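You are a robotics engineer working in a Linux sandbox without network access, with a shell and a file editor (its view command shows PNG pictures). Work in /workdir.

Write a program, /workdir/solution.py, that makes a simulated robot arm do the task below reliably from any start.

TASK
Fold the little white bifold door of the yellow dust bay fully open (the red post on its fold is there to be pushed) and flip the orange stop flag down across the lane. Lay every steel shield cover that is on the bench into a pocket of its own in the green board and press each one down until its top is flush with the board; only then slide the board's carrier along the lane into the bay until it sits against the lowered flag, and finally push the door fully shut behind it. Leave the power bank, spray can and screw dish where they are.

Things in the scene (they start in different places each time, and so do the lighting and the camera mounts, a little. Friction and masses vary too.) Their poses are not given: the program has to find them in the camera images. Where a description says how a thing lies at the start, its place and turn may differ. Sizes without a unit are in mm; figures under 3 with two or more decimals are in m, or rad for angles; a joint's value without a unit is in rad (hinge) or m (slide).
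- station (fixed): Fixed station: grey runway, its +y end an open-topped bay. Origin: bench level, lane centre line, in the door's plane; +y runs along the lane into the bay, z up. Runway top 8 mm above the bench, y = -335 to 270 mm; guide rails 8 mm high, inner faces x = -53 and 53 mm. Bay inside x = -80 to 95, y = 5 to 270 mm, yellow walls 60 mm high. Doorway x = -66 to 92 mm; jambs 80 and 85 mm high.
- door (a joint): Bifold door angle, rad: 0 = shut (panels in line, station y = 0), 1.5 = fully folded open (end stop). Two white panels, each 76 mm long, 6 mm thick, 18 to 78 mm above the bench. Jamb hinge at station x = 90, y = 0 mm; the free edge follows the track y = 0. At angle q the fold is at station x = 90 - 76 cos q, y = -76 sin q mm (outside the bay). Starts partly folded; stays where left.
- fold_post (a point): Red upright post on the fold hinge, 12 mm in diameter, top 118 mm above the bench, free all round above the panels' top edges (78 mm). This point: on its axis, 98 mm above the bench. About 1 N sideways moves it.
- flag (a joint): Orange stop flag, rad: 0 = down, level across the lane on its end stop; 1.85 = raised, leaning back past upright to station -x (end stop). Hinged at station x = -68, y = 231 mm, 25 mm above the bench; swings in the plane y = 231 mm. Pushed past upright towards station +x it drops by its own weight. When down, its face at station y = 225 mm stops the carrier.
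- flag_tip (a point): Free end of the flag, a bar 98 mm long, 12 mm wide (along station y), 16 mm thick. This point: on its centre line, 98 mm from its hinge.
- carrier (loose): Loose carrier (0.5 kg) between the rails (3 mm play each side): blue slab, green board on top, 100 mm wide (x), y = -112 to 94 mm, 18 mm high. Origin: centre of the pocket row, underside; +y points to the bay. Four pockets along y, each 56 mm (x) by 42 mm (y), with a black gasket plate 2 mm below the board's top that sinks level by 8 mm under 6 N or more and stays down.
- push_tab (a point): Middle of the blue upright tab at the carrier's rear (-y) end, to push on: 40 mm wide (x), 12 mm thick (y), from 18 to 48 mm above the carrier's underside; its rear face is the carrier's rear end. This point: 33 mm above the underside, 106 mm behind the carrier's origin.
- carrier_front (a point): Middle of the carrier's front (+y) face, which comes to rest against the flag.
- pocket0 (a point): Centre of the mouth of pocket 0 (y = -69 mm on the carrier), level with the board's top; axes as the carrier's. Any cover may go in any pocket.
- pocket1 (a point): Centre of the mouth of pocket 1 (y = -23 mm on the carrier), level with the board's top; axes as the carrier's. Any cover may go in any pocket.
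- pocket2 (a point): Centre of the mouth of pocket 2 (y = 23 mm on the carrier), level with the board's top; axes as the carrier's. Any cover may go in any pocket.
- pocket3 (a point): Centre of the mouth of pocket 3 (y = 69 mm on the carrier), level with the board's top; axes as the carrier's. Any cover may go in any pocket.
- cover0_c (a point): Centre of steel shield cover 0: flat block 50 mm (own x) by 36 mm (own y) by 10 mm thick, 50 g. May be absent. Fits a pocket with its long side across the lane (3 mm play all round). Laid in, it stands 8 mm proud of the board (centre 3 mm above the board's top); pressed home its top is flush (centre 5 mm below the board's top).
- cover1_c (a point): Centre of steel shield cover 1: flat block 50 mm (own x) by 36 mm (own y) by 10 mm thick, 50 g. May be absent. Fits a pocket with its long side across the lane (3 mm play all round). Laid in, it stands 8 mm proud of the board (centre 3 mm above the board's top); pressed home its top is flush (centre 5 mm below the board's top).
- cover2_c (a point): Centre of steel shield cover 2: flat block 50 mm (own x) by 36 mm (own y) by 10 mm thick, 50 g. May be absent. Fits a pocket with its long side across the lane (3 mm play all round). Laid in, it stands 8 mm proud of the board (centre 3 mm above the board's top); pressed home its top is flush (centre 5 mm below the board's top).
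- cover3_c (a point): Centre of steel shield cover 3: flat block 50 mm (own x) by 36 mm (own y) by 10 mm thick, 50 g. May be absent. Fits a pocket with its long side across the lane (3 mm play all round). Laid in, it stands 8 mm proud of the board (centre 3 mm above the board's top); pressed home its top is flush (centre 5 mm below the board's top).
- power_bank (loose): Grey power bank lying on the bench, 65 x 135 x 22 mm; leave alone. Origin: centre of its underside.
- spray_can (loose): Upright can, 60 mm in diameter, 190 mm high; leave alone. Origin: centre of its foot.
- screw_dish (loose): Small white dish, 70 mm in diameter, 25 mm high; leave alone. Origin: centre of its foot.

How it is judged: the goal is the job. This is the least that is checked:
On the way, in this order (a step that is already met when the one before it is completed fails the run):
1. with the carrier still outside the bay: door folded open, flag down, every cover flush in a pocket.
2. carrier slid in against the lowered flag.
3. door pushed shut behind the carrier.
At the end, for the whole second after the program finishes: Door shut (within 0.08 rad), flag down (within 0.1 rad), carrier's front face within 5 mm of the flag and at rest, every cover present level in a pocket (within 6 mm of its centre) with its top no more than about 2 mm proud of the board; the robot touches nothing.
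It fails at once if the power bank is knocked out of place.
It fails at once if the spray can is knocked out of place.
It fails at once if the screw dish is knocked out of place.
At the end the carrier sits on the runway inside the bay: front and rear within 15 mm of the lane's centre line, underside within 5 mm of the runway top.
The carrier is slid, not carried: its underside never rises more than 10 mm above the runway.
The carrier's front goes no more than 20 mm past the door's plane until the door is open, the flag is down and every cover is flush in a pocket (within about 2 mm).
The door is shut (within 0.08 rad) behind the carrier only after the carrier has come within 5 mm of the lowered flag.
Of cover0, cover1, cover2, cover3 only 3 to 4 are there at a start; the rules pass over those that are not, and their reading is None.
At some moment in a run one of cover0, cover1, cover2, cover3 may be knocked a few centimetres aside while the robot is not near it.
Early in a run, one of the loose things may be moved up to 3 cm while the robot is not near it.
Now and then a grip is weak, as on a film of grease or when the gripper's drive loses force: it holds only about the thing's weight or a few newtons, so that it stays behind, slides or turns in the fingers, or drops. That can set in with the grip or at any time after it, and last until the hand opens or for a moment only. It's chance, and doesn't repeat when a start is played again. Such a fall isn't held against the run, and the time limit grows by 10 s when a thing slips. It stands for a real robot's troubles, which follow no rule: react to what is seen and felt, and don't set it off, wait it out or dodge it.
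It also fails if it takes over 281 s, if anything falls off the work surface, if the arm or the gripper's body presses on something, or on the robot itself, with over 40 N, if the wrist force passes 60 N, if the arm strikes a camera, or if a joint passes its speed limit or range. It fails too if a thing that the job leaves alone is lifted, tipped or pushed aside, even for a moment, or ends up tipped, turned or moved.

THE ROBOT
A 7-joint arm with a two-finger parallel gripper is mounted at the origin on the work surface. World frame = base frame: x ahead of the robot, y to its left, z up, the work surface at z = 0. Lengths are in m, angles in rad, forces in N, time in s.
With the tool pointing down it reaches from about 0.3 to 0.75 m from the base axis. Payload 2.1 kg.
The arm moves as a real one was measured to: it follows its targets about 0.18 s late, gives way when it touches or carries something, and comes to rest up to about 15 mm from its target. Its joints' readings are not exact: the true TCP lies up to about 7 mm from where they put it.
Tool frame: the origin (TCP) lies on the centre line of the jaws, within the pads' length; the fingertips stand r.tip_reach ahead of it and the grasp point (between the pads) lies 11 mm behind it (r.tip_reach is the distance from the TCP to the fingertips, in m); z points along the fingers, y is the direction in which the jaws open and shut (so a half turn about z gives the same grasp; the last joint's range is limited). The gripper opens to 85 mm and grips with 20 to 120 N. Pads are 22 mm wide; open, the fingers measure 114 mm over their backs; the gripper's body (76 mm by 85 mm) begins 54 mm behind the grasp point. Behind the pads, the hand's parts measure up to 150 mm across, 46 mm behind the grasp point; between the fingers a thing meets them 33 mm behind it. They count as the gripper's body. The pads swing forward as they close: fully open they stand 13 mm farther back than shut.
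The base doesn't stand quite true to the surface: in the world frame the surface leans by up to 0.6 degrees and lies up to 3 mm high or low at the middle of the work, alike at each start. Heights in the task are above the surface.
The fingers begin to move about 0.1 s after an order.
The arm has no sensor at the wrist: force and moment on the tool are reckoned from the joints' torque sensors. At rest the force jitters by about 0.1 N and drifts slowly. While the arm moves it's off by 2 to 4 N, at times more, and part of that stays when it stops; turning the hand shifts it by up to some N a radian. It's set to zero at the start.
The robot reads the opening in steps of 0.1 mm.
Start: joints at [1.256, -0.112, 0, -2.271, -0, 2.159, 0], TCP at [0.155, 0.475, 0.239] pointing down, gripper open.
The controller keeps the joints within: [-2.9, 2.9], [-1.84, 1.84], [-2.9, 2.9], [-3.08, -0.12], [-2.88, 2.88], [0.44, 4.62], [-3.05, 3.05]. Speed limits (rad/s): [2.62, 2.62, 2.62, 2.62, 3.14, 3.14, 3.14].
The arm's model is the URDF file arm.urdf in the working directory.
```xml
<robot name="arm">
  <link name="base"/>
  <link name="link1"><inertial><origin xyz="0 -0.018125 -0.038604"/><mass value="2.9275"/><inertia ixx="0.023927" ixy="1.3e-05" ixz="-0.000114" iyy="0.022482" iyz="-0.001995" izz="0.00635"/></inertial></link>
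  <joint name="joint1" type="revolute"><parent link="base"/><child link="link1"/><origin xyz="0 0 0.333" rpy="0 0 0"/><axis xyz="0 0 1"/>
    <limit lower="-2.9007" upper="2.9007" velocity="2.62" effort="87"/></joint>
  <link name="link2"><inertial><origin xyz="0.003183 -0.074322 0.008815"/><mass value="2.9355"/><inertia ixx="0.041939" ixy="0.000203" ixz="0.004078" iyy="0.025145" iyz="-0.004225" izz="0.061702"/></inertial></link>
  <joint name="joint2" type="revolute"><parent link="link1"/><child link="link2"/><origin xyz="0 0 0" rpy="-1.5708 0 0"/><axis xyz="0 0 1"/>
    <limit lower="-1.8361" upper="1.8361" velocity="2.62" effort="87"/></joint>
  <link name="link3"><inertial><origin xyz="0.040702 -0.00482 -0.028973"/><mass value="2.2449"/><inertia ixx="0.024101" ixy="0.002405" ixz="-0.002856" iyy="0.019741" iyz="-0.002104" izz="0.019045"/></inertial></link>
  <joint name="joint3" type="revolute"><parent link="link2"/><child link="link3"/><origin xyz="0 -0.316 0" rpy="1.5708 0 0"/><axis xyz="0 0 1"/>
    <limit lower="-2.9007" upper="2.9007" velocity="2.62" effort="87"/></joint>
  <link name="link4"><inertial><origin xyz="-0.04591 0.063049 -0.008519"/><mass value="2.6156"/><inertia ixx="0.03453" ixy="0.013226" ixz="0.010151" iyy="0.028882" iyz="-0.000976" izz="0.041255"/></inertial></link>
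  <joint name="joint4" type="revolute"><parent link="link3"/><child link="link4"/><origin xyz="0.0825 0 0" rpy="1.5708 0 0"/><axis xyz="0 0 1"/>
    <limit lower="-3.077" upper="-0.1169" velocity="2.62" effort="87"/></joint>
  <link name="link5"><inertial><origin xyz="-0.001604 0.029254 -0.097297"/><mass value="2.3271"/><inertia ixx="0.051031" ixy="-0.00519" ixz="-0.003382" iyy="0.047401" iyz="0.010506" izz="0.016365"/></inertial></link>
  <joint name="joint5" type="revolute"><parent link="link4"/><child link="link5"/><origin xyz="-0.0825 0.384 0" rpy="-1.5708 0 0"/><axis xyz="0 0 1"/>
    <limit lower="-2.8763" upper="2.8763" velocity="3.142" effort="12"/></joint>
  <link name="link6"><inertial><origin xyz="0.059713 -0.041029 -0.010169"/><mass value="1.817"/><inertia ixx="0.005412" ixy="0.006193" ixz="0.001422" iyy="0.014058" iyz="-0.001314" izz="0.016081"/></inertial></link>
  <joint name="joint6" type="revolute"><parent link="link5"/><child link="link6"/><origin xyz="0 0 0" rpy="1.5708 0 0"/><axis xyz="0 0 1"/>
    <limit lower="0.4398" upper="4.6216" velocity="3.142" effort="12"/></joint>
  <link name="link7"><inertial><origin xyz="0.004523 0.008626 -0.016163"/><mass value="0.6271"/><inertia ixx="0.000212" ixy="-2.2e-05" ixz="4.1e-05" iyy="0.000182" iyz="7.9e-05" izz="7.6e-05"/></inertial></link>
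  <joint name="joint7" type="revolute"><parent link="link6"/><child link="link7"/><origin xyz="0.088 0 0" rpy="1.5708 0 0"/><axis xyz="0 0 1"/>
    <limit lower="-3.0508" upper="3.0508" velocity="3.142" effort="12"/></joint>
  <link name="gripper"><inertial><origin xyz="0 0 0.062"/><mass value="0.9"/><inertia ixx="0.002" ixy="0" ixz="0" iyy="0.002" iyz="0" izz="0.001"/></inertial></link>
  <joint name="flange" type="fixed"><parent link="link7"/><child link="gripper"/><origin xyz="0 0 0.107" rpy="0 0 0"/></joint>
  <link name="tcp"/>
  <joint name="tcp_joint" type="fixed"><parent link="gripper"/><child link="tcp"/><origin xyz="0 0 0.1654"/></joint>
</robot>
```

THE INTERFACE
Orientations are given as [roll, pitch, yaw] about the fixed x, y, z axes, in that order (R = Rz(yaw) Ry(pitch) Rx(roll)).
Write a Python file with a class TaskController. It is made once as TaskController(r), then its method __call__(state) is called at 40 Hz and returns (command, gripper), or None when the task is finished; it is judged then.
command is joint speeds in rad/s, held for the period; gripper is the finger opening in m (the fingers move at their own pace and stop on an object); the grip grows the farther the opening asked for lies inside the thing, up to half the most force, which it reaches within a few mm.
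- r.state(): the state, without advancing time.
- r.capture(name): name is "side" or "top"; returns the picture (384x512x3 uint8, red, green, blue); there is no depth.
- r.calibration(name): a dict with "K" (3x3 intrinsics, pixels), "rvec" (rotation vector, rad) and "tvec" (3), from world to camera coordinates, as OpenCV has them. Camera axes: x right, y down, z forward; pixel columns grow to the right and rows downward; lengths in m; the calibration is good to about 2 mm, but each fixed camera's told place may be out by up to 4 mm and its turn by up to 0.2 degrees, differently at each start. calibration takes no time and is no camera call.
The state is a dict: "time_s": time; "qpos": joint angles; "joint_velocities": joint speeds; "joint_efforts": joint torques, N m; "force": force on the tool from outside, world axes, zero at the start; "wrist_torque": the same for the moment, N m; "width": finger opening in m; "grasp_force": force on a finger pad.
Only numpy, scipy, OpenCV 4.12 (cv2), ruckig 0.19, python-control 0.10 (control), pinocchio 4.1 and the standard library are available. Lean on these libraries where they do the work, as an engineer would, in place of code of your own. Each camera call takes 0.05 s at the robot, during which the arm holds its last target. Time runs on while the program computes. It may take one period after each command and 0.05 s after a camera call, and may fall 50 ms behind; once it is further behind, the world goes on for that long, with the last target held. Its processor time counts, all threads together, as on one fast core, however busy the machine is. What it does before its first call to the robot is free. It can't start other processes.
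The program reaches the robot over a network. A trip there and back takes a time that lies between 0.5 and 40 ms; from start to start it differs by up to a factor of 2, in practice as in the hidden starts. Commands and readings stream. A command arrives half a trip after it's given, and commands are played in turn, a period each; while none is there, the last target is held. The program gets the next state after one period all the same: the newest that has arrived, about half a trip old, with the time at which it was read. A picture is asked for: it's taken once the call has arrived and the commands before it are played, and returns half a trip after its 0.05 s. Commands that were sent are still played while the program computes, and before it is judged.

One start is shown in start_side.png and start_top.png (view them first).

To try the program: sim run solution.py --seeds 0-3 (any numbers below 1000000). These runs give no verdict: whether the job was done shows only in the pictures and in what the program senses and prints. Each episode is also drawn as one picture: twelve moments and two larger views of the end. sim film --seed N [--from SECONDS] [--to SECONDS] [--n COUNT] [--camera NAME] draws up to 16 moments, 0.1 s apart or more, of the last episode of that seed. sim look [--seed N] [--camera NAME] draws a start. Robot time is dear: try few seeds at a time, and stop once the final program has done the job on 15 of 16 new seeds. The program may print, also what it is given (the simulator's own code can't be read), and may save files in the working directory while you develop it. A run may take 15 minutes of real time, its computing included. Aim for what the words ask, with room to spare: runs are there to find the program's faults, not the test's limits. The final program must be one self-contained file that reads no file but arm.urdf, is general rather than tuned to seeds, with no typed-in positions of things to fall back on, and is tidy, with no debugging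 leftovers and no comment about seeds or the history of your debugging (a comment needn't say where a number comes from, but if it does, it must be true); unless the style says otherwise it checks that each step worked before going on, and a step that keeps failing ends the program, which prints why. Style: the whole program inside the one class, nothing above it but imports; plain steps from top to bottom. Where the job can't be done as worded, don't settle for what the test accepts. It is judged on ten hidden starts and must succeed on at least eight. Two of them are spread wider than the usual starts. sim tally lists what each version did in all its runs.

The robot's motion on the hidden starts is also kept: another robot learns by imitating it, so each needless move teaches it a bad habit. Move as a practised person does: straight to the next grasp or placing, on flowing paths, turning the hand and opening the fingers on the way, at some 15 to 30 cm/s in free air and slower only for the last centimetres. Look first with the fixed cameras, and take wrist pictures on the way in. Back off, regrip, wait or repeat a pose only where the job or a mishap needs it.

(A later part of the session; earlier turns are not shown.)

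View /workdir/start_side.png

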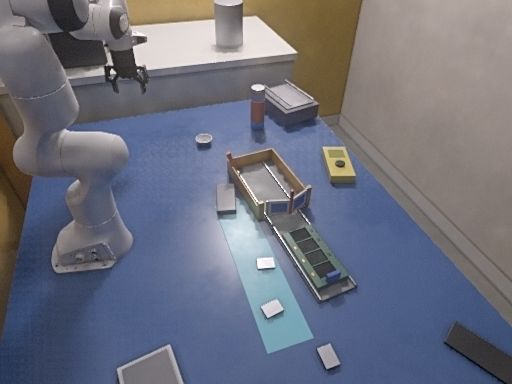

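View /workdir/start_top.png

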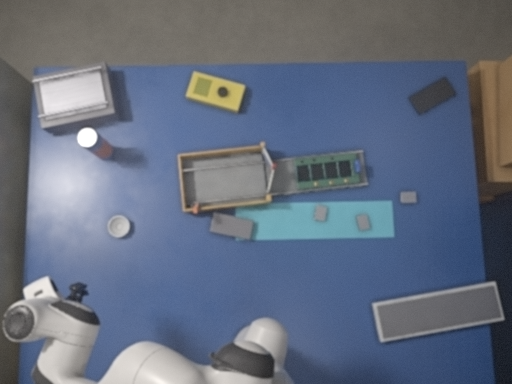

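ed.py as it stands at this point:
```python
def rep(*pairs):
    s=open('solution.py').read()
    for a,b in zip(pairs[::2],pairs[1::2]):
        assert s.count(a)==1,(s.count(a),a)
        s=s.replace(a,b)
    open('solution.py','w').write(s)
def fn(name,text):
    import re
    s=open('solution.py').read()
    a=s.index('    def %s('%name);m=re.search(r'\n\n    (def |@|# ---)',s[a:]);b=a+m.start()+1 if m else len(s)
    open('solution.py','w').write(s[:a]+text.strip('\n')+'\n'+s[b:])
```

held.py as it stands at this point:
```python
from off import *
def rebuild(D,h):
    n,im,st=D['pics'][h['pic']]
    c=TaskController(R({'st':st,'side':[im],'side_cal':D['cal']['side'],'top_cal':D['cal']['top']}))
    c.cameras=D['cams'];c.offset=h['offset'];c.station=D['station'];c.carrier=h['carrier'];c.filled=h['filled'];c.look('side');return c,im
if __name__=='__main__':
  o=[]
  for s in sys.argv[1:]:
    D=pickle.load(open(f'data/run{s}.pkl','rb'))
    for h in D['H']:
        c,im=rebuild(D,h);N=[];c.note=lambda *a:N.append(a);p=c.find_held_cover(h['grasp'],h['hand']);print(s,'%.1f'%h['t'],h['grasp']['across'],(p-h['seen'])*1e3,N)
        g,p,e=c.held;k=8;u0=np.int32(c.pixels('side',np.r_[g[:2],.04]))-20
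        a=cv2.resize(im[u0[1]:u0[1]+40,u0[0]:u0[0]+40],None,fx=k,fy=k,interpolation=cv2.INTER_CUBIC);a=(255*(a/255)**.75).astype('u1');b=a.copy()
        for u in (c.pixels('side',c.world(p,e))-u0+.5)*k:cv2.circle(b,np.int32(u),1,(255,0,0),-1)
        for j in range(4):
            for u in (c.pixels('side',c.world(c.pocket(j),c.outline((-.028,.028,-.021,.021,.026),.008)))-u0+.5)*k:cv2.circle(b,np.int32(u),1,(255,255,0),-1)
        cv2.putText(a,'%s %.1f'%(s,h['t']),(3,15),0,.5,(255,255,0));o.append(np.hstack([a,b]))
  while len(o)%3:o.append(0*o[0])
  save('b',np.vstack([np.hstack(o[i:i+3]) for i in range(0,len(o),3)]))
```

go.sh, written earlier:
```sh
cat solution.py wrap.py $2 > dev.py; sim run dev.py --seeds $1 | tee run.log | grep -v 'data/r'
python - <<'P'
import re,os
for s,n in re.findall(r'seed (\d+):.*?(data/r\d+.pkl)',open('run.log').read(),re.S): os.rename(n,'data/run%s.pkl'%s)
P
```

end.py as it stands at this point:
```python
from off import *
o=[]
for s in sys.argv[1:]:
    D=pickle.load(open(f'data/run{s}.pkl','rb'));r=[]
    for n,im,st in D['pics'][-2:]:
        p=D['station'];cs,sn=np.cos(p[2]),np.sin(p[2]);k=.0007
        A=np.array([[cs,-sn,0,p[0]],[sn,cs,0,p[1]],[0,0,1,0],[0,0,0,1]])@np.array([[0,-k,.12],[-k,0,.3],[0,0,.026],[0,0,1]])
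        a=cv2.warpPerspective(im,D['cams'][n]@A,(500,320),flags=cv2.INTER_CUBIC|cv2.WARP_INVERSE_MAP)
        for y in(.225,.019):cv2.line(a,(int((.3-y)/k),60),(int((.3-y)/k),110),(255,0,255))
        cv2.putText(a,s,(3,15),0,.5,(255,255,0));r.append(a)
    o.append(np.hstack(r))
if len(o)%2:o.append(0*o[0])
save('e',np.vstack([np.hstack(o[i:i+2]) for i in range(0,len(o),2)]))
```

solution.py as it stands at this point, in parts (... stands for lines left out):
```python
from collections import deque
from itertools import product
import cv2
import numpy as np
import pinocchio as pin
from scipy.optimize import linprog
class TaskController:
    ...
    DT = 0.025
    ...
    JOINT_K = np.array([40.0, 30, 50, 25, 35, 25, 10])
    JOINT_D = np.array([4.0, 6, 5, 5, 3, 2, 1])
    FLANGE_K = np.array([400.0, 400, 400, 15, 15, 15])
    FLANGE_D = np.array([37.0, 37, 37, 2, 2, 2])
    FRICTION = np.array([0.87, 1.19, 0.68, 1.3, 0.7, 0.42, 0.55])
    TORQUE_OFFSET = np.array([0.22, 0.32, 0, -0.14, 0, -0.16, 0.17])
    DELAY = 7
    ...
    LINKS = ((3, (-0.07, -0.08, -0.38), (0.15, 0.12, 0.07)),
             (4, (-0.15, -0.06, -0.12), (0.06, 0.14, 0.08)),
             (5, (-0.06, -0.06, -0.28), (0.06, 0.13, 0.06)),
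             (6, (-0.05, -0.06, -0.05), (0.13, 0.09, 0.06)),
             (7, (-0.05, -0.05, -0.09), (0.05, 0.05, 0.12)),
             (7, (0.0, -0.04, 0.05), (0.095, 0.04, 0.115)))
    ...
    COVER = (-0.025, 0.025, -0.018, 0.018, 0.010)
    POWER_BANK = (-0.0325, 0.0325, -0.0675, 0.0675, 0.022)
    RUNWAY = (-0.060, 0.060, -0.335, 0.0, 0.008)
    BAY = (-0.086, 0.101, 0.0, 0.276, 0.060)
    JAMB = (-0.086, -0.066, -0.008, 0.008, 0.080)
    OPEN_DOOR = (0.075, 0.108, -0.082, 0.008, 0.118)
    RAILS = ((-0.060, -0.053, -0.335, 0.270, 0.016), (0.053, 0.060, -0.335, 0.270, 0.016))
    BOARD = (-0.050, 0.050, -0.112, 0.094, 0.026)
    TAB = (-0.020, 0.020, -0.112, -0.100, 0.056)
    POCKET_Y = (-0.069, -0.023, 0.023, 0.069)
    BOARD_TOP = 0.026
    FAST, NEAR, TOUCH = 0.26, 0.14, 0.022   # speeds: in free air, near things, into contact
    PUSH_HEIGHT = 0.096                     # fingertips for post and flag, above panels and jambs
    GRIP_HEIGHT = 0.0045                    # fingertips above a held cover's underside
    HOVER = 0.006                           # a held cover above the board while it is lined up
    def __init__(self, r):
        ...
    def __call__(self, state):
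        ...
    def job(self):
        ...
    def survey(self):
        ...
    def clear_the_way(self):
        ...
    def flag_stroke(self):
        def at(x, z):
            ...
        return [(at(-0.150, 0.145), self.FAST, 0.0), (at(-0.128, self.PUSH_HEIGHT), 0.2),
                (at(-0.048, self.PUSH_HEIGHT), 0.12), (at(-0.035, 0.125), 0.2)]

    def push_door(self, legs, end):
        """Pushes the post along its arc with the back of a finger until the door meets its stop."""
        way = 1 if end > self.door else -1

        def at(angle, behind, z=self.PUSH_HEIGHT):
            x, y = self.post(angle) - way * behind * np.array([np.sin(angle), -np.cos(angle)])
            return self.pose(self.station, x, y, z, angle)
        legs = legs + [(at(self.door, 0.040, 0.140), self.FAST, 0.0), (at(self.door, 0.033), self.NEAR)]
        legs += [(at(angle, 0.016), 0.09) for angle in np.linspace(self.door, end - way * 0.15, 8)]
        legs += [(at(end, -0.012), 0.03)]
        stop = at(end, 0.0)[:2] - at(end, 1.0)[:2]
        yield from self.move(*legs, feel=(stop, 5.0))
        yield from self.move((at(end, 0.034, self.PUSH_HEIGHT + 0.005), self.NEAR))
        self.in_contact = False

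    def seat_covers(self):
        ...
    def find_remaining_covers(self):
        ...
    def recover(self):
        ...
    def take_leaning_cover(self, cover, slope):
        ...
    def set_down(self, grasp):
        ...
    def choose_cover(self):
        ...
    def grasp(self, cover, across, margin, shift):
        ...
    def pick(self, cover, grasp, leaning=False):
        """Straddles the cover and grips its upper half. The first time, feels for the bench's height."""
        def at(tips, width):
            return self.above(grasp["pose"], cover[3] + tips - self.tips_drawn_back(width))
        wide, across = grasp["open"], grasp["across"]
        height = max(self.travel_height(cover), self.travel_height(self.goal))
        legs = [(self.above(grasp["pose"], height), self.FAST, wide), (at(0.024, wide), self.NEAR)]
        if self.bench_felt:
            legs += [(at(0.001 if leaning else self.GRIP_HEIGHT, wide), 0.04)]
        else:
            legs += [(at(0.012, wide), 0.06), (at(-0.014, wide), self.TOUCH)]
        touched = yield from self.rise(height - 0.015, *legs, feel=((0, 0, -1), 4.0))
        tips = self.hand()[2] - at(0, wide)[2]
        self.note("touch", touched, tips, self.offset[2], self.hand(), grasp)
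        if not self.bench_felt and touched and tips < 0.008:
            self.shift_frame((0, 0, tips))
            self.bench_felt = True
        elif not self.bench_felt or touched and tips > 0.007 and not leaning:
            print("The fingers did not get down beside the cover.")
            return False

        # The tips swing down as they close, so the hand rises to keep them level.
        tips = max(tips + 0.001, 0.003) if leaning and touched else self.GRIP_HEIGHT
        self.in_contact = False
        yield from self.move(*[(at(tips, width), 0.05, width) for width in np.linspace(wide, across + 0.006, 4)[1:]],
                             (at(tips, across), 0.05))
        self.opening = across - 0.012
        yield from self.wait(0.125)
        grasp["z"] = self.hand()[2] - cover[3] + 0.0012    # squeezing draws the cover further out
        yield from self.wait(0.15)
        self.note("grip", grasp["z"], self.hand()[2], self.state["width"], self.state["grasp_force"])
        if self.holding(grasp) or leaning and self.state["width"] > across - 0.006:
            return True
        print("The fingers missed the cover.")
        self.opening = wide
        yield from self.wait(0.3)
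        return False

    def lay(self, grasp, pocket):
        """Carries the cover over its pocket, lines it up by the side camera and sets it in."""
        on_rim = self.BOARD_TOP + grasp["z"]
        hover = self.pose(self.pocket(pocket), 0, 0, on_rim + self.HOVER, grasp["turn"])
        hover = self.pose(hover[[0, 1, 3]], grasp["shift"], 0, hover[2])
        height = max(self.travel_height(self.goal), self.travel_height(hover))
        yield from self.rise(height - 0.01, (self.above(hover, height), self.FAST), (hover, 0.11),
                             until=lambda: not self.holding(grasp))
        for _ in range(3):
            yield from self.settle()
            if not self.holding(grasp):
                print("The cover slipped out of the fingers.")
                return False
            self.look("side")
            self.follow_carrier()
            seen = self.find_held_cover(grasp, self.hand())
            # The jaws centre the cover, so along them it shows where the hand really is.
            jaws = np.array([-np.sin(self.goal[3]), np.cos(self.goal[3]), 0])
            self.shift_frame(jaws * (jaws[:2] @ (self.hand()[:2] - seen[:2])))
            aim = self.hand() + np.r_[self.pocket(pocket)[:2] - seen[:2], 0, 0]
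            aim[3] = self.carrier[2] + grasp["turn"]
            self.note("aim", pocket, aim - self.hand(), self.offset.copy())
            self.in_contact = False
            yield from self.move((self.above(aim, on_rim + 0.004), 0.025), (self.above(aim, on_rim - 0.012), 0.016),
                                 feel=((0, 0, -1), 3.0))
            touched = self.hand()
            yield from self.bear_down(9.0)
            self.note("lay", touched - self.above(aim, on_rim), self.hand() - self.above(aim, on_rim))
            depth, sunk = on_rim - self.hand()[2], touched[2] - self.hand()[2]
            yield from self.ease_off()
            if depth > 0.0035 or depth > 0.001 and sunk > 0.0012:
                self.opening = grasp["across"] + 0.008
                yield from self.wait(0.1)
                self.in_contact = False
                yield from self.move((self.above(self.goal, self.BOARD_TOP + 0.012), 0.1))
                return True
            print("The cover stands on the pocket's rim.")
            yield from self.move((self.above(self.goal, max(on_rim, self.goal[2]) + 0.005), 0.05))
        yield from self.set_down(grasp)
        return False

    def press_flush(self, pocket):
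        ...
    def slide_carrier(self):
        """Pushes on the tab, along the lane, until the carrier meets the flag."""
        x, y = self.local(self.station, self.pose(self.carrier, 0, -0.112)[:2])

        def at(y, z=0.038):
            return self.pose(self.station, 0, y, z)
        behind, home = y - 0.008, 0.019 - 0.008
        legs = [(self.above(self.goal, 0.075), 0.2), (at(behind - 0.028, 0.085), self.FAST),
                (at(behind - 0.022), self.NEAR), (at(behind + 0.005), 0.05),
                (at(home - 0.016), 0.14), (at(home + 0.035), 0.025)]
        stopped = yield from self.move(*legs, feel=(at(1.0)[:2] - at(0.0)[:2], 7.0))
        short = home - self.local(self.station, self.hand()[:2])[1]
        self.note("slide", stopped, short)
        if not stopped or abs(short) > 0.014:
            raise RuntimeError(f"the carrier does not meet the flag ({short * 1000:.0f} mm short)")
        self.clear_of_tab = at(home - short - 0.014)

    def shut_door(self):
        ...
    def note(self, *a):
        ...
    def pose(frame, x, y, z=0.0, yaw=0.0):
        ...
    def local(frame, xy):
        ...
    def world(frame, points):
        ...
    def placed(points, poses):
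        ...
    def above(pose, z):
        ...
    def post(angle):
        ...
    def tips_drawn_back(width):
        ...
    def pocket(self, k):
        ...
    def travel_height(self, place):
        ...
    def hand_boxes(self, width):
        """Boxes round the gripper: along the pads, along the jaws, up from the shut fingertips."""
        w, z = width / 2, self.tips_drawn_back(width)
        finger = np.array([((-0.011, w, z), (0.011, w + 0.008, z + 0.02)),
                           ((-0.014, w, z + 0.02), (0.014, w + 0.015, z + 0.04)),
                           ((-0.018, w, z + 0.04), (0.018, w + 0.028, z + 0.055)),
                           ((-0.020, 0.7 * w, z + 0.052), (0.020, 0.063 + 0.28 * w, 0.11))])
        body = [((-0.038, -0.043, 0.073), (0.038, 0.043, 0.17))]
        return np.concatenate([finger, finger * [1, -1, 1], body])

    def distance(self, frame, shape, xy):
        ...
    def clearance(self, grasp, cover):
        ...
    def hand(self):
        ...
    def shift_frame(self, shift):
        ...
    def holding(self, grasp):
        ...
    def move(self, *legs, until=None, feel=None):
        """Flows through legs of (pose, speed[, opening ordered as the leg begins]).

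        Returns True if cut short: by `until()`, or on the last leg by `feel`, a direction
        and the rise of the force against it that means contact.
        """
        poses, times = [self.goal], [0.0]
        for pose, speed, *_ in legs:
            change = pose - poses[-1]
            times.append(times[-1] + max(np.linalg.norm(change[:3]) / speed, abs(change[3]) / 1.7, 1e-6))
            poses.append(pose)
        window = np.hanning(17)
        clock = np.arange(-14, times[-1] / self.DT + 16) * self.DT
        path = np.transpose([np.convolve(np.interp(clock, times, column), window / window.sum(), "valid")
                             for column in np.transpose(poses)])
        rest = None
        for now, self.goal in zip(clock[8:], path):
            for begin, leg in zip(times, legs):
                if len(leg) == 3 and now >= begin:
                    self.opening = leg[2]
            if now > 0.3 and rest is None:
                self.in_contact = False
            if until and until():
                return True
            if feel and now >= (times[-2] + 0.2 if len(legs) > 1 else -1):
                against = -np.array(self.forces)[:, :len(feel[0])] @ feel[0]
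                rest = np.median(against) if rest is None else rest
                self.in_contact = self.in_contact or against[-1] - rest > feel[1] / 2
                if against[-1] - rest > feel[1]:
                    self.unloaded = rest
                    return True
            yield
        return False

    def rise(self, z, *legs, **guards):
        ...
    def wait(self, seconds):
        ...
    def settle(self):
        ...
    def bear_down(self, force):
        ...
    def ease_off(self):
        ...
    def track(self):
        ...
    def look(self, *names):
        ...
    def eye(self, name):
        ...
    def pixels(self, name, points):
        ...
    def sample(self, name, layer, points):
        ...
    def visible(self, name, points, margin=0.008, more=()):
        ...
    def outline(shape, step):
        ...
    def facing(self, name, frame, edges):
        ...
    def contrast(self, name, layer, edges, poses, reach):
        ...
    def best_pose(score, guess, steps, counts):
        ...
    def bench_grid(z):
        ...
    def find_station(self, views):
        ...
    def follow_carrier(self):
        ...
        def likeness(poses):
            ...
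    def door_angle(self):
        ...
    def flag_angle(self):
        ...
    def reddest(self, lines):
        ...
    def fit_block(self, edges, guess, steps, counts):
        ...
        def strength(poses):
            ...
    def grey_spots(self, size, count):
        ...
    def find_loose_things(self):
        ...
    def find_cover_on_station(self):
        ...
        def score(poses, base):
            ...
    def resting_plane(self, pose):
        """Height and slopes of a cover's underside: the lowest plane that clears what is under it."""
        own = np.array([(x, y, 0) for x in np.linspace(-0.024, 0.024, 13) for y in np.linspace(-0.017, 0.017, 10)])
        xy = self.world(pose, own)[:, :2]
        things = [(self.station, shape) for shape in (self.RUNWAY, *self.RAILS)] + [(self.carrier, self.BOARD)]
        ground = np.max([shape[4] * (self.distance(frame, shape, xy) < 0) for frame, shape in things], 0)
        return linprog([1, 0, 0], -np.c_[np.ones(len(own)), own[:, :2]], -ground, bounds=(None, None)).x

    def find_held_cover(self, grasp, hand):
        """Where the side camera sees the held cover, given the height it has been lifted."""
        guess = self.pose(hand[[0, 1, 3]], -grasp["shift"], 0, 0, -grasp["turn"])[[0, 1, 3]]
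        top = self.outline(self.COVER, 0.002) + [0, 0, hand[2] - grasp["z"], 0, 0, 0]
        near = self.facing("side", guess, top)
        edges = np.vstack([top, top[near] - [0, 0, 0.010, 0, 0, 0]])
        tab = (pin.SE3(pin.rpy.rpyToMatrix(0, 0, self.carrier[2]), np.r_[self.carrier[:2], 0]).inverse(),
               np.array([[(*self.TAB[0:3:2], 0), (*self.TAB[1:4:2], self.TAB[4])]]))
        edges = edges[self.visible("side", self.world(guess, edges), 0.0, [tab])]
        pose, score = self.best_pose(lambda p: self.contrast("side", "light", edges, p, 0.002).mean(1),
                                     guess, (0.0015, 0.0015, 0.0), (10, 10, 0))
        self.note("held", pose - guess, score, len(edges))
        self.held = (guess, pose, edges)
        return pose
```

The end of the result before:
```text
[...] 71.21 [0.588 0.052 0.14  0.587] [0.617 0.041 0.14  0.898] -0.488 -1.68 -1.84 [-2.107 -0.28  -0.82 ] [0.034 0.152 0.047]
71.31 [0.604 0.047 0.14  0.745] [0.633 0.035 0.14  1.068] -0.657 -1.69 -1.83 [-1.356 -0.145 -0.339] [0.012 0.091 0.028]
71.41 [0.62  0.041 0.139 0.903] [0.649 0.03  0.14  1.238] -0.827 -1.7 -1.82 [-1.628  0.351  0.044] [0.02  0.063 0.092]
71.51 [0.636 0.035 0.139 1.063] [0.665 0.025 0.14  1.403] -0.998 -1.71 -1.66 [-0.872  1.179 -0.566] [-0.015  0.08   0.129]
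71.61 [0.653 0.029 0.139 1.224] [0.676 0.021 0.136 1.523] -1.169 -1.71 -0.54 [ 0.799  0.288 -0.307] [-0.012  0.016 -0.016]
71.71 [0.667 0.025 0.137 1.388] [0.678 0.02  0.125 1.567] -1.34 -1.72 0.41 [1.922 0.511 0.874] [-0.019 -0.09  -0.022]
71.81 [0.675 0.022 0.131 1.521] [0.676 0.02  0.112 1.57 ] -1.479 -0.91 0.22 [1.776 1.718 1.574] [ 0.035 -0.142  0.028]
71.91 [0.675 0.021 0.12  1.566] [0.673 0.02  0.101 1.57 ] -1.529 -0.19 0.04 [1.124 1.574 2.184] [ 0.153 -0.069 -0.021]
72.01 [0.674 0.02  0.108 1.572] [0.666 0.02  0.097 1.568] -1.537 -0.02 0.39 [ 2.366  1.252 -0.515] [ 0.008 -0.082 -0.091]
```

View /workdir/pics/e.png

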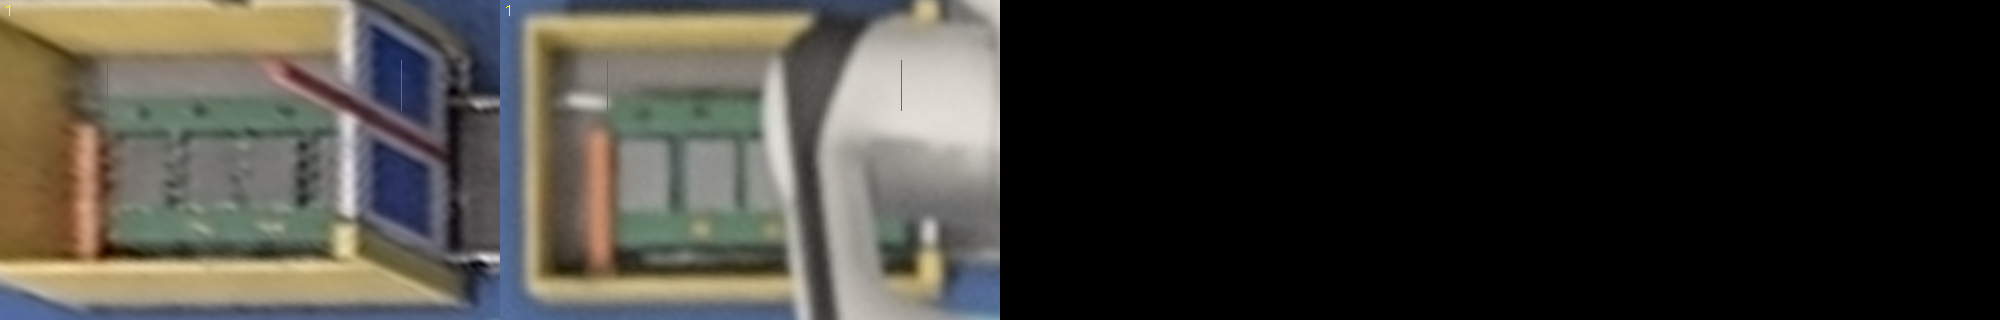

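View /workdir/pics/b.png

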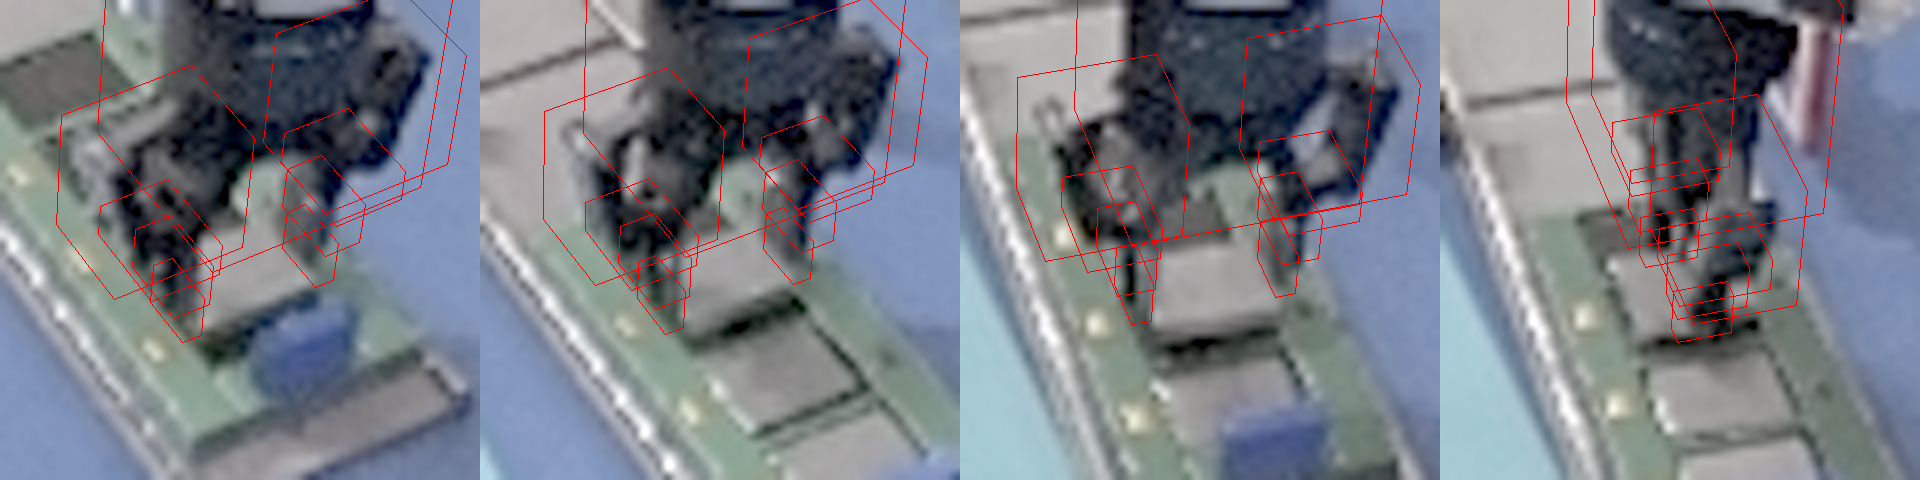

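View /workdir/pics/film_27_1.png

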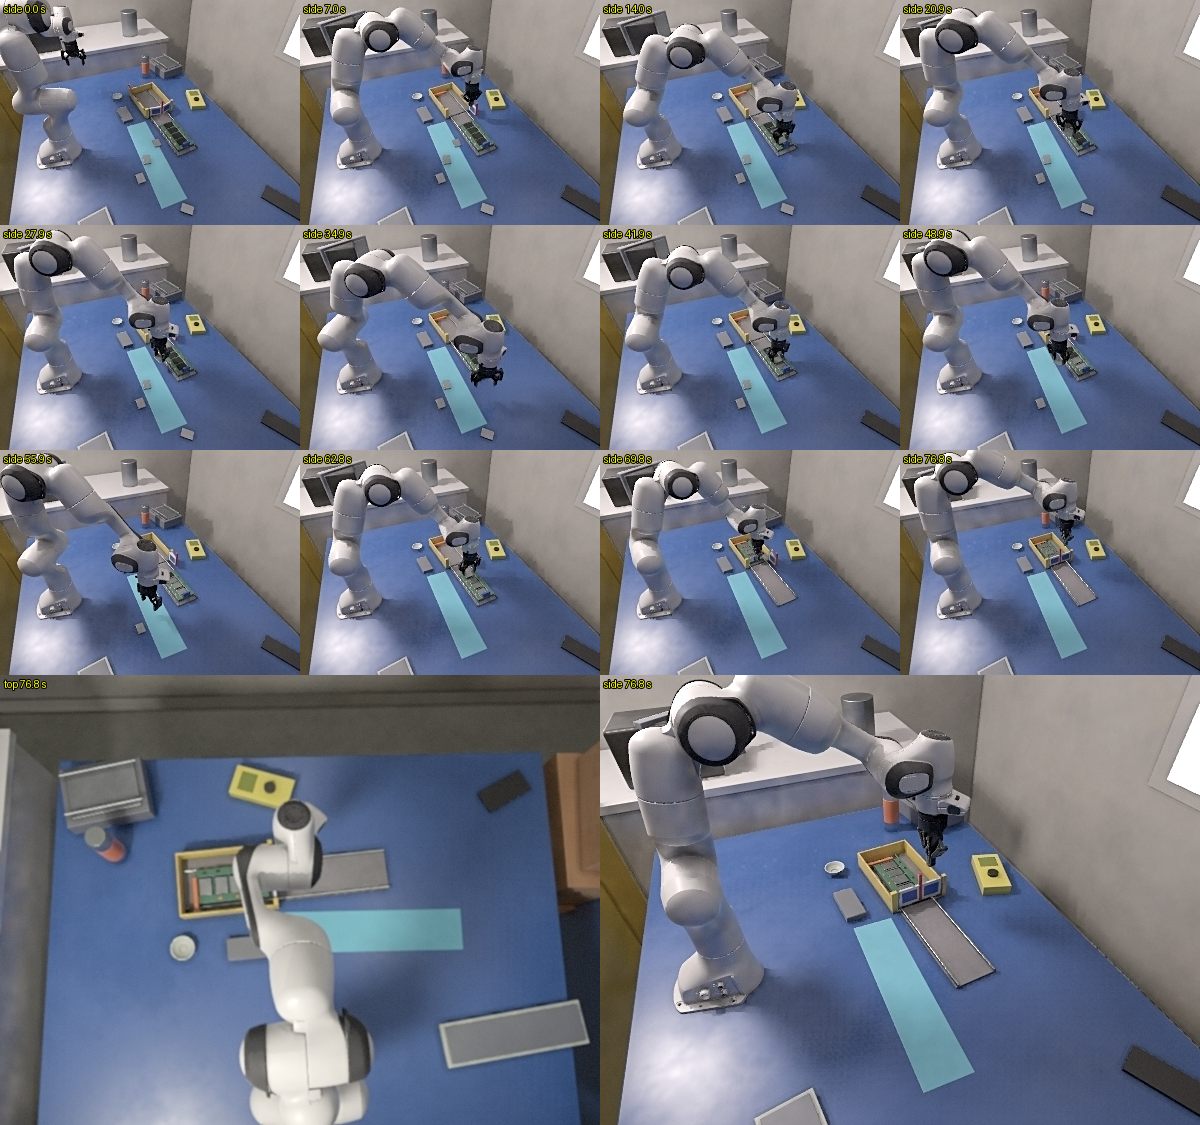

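```bash
cd /workdir; python - <<'E'
from ed import *
s=open('solution.py').read()
a=s.index('        # The tips swing down');b=s.index('        self.note("grip"')
s=s[:a]+'''        tips = max(tips + 0.001, 0.003) if leaning and touched else self.GRIP_HEIGHT
        if touched:
            yield from self.move((at(tips, wide), 0.05))
        self.in_contact = False

        # The tips swing down as they close, so the hand rises to keep them level.
        grasp["z"] = self.hand()[2] - cover[3]
        for width in np.arange(wide, across - 0.032, -0.0025):
            self.goal = at(tips, max(width, across))
            self.opening = np.clip(width + 0.008, across - 0.012, wide)
            if self.state["grasp_force"] < 1:
                grasp["z"] = self.hand()[2] - cover[3] + 0.0012    # squeezing draws the cover further out
            yield
'''+s[b:]
open('solution.py','w').write(s)
rep('''                           ((-0.020, 0.7 * w, z + 0.052), (0.020, 0.063 + 0.28 * w, 0.11))])
        body = [((-0.038, -0.043, 0.073), (0.038, 0.043, 0.17))]''','''                           ((-0.020, w, z + 0.052), (0.020, 0.063 + 0.28 * w, 0.10))])
        body = [((-0.022, -0.043, 0.073), (0.022, 0.043, 0.11)), ((-0.038, -0.038, 0.11), (0.038, 0.038, 0.17))]''',
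'abs(change[3]) / 1.7','abs(change[3]) / 1.5',
'behind, home = y - 0.008, 0.019 - 0.008','behind, home = y - self.FINGER, 0.019 - self.FINGER',
'(at(behind - 0.028, 0.085), self.FAST)','(at(behind - 0.024, 0.085), self.FAST)','(at(behind - 0.022), self.NEAR)','(at(behind - 0.018), self.NEAR)',
'    HOVER =','    FINGER = 0.014                          # from the hand\'s axis to the back of a shut finger\n    HOVER =',
'''self.post(angle) - way * behind * np.array([np.sin(angle), -np.cos(angle)])''','''self.post(angle) - way * (0.006 + self.FINGER + gap) * np.array([np.sin(angle), -np.cos(angle)])''',
'def at(angle, behind, z','def at(angle, gap, z',
'[(at(self.door, 0.040, 0.140), self.FAST, 0.0), (at(self.door, 0.033), self.NEAR)]','[(at(self.door, 0.020, 0.140), self.FAST, 0.0), (at(self.door, 0.015), self.NEAR)]',
'at(angle, 0.016), 0.09','at(angle, 0.0), 0.09','at(end, -0.012), 0.03','at(end, -0.032), 0.03','at(end, 0.034, ','at(end, 0.015, ',
)
fn('find_held_cover','''
    def find_held_cover(self, grasp, hand):
        """Where the side camera sees the held cover, given the height it has been lifted."""
        guess = self.pose(hand[[0, 1, 3]], -grasp["shift"], 0, 0, -grasp["turn"])[[0, 1, 3]]
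        top = self.outline(self.COVER, 0.002) + [0, 0, hand[2] - grasp["z"], 0, 0, 0]
        near = self.facing("side", guess, top)
        edges = np.vstack([top, top[near] - [0, 0, 0.010, 0, 0, 0]])
        tab = (pin.SE3(pin.rpy.rpyToMatrix(0, 0, self.carrier[2]), np.r_[self.carrier[:2], 0]).inverse(),
               np.array([[(*self.TAB[0:3:2], 0), (*self.TAB[1:4:2], self.TAB[4])]]))
        seen = self.visible("side", self.world(guess, edges), 0.0, [tab])
        # The outline is brighter inside; where top meets side, either face may be the brighter.
        crease = np.r_[near, np.zeros(near.sum(), bool)][seen]

        def score(poses):
            contrast = self.contrast("side", "light", edges[seen], poses, 0.002)
            return np.where(crease, np.maximum(contrast, -0.5 * contrast), contrast).mean(1)
        pose, best = self.best_pose(score, guess, (0.0015, 0.0015, 0.0), (9, 9, 0))
        self.note("held", pose - guess, best, seen.sum())
        self.held = (guess, pose, edges[seen])
        return pose
''')
E
cat > acc.py <<'E'
from held import *
for s in sys.argv[1:]:
    D=pickle.load(open(f'data/run{s}.pkl','rb'))
    if not D['H']:continue
    h=dict(D['H'][-1]);c,im=rebuild(D,h);o=[]
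    for k in h['filled']:
        e=c.outline((-.025,.025,-.018,.018,.026),.002)
        if k==0:e=e[(e[:,5]==2)|(e[:,5]==3)|((e[:,5]==1)&(e[:,1]>.006))]
        p,sc=c.best_pose(lambda p:c.contrast('side','light',e,p,.0015).mean(1),c.pocket(k),(.001,.001,.02),(3,3,2));o.append('%d:%s'%(k,(c.local(c.pocket(k),p[:2])*1e3).round(1)))
    N=D['N'];g=lambda k:[n for n in N if n[1]==k]
    print(s,'T%.0f'%D['L'][-1]['time_s'],*o,'| lay',[(round(float(n[2][2])*1e3,1),round(float(n[3][2])*1e3,1)) for n in g('lay')],'press',[round(float(n[3])*1e3,1) for n in g('press')],
      '\n    grip',[round(float(n[2])*1e3,1) for n in g('grip')],[n[6]['across'] for n in g('touch')],'z0 %.1f'%(D['L'][-1]['off'][2]*1e3),'held',[tuple((n[2][:2]*1e3).round().astype(int).tolist()) for n in g('held')],'short',[round(float(n[3])*1e3,1) for n in g('slide')],'door',[(round(float(n[2]),2),round(float(n[3]),2)) for n in g('door')[1:]])
E
python held.py 0 1 | cut -c1-40; python acc.py 0 1; bash go.sh 2-4; python acc.py 2 3 4; python held.py 2 3 4 >/dev/null; python end.py 2 3 4
```

View /workdir/pics/b.png

View /workdir/pics/e.png

```text
0 13.4 0.05 [0. 0. 0.] [('held', array([
0 23.8 0.05 [ 0.187 -0.017  0.   ] [('he
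0 33.9 0.036 [0.883 0.39  0.   ] [('held
1 13.3 0.05 [-0.272 -0.117  0.   ] [('he
1 15.7 0.05 [ 0.181 -1.02   0.   ] [('he
1 17.9 0.05 [-0.198 -2.087  0.   ] [('he
1 29.4 0.05 [0.085 0.102 0.   ] [('held'
1 40.1 0.05 [-0.561 -0.047  0.   ] [('he
1 50.2 0.05 [-0.195  0.077  0.   ] [('he
1 60.7 0.05 [0. 0. 0.] [('held', array([
seed 2: ran (63.91 s, 1.05 s of it while the program computed)
  peaks (forces smoothed over 0.04 s; joint_speed as a share of its limit): {'wrist_N': 17.72, 'joint_speed': 0.5}
  printed:
    Done.
seed 3: ran (111.52 s, 1.39 s of it while the program computed)
  peaks (forces smoothed over 0.04 s; joint_speed as a share of its limit): {'wrist_N': 17.51, 'joint_speed': 0.41}
  printed:
    The cover stands on the pocket's rim.
    The cover stands on the pocket's rim.
    The cover stands on the pocket's rim.
    The cover stands on the pocket's rim.
    The cover stands on the pocket's rim.
    The cover stands on the pocket's rim.
    The cover stands on the pocket's rim.
    The cover stands on the pocket's rim.
    The cover stands on the pocket's rim.
    The cover stands on the pocket's rim.
    The cover stands on the pocket's rim.
    The cover stands on the pocket's rim.
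    The cover stands on the pocket's rim.
    The cover stands on the pocket's rim.
seed 4: ran (50.33 s, 0.89 s of it while the program computed)
  peaks (forces smoothed over 0.04 s; joint_speed as a share of its limit): {'wrist_N': 18.84, 'joint_speed': 0.52}
  printed:
    Done.
seed 2 drawn, picture: /workdir/pics/film_30_2.png
seed 3 drawn, picture: /workdir/pics/film_30_3.png
seed 4 drawn, picture: /workdir/pics/film_30_4.png
3 run
2 T62 0:[ 0.9 -1.4] 1:[ 0.3 -0.7] 2:[-0.9 -1.5] | lay [(-2.9, -6.2), (-2.3, -4.2), (-2.3, -4.8), (-2.4, -4.3)] press [-1.1, -0.9, -0.8, -0.5] 
    grip [3.0, 1.2, 3.7, 3.4] [0.05, 0.05, 0.036, 0.036] z0 -2.2 held [(5, -1), (0, 2), (1, 7), (2, 1)] short [-1.3] door [(1.27, 0.05), (1.5, 0.05), (0.04, 0.15)]
3 T110 0:[1.2 0.3] 1:[-0.4  3.1] 2:[0.2 0.3] | lay [(-5.9, -6.1), (-1.7, -3.8), (-1.8, -3.5), (-2.7, -2.9), (-0.7, -1.1), (-0.8, -1.0), (-2.7, -3.2), (-0.8, -1.1), (-0.7, -1.0), (-3.0, -3.2), (-0.8, -1.1), (-3.0, -3.2), (-3.0, -3.2), (3.2, 2.9), (3.1, 2.8), (-3.0, -3.2), (-0.8, -1.0)] press [-0.7, -0.5, -0.2] 
    grip [2.8, 1.1, 1.0, 0.8, 1.1, 1.1, 1.1, 1.0] [0.05, 0.05, 0.05, 0.05, 0.05, 0.05, 0.05, 0.05] z0 -2.1 held [(1, 1), (0, 0), (0, -3), (0, 1), (2, 9), (0, 9), (-3, 1), (2, 9), (1, 9), (-3, 2), (2, 10), (-2, 2), (0, 2), (2, 10), (-3, 7), (1, 2), (2, 10), (-2, 2)] short [] door [(1.5, 0.05)]
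4 T49 1:[-0.1  0. ] 2:[0.4 0.1] | lay [(-2.7, -5.7), (-1.8, -4.1), (-1.0, -4.2)] press [-0.8, -0.5, -0.3] 
    grip [2.7, 1.2, 1.6] [0.05, 0.05, 0.05] z0 -1.6 held [(-4, 3), (-1, -1), (0, -3)] short [1.0] door [(1.47, 0.05), (-0.02, 0.1)]
Traceback (most recent call last):
  File "/workdir/acc.py", line 12, in <module>
    '\n    grip',[round(float(n[2])*1e3,1) for n in g('grip')],[n[6]['across'] for n in g('touch')],'z0 %.1f'%(D['L'][-1]['off'][2]*1e3),'held',[tuple((n[2][:2]*1e3).round().astype(int).tolist()) for n in g('held')],'short',[round(float(n[3])*1e3,1) for n in g('slide')],'door',[(round(float(n[2]),2),round(float(n[3]),2)) for n in g('door')[1:]])
                                                                ~^^^
IndexError: tuple index out of range
```

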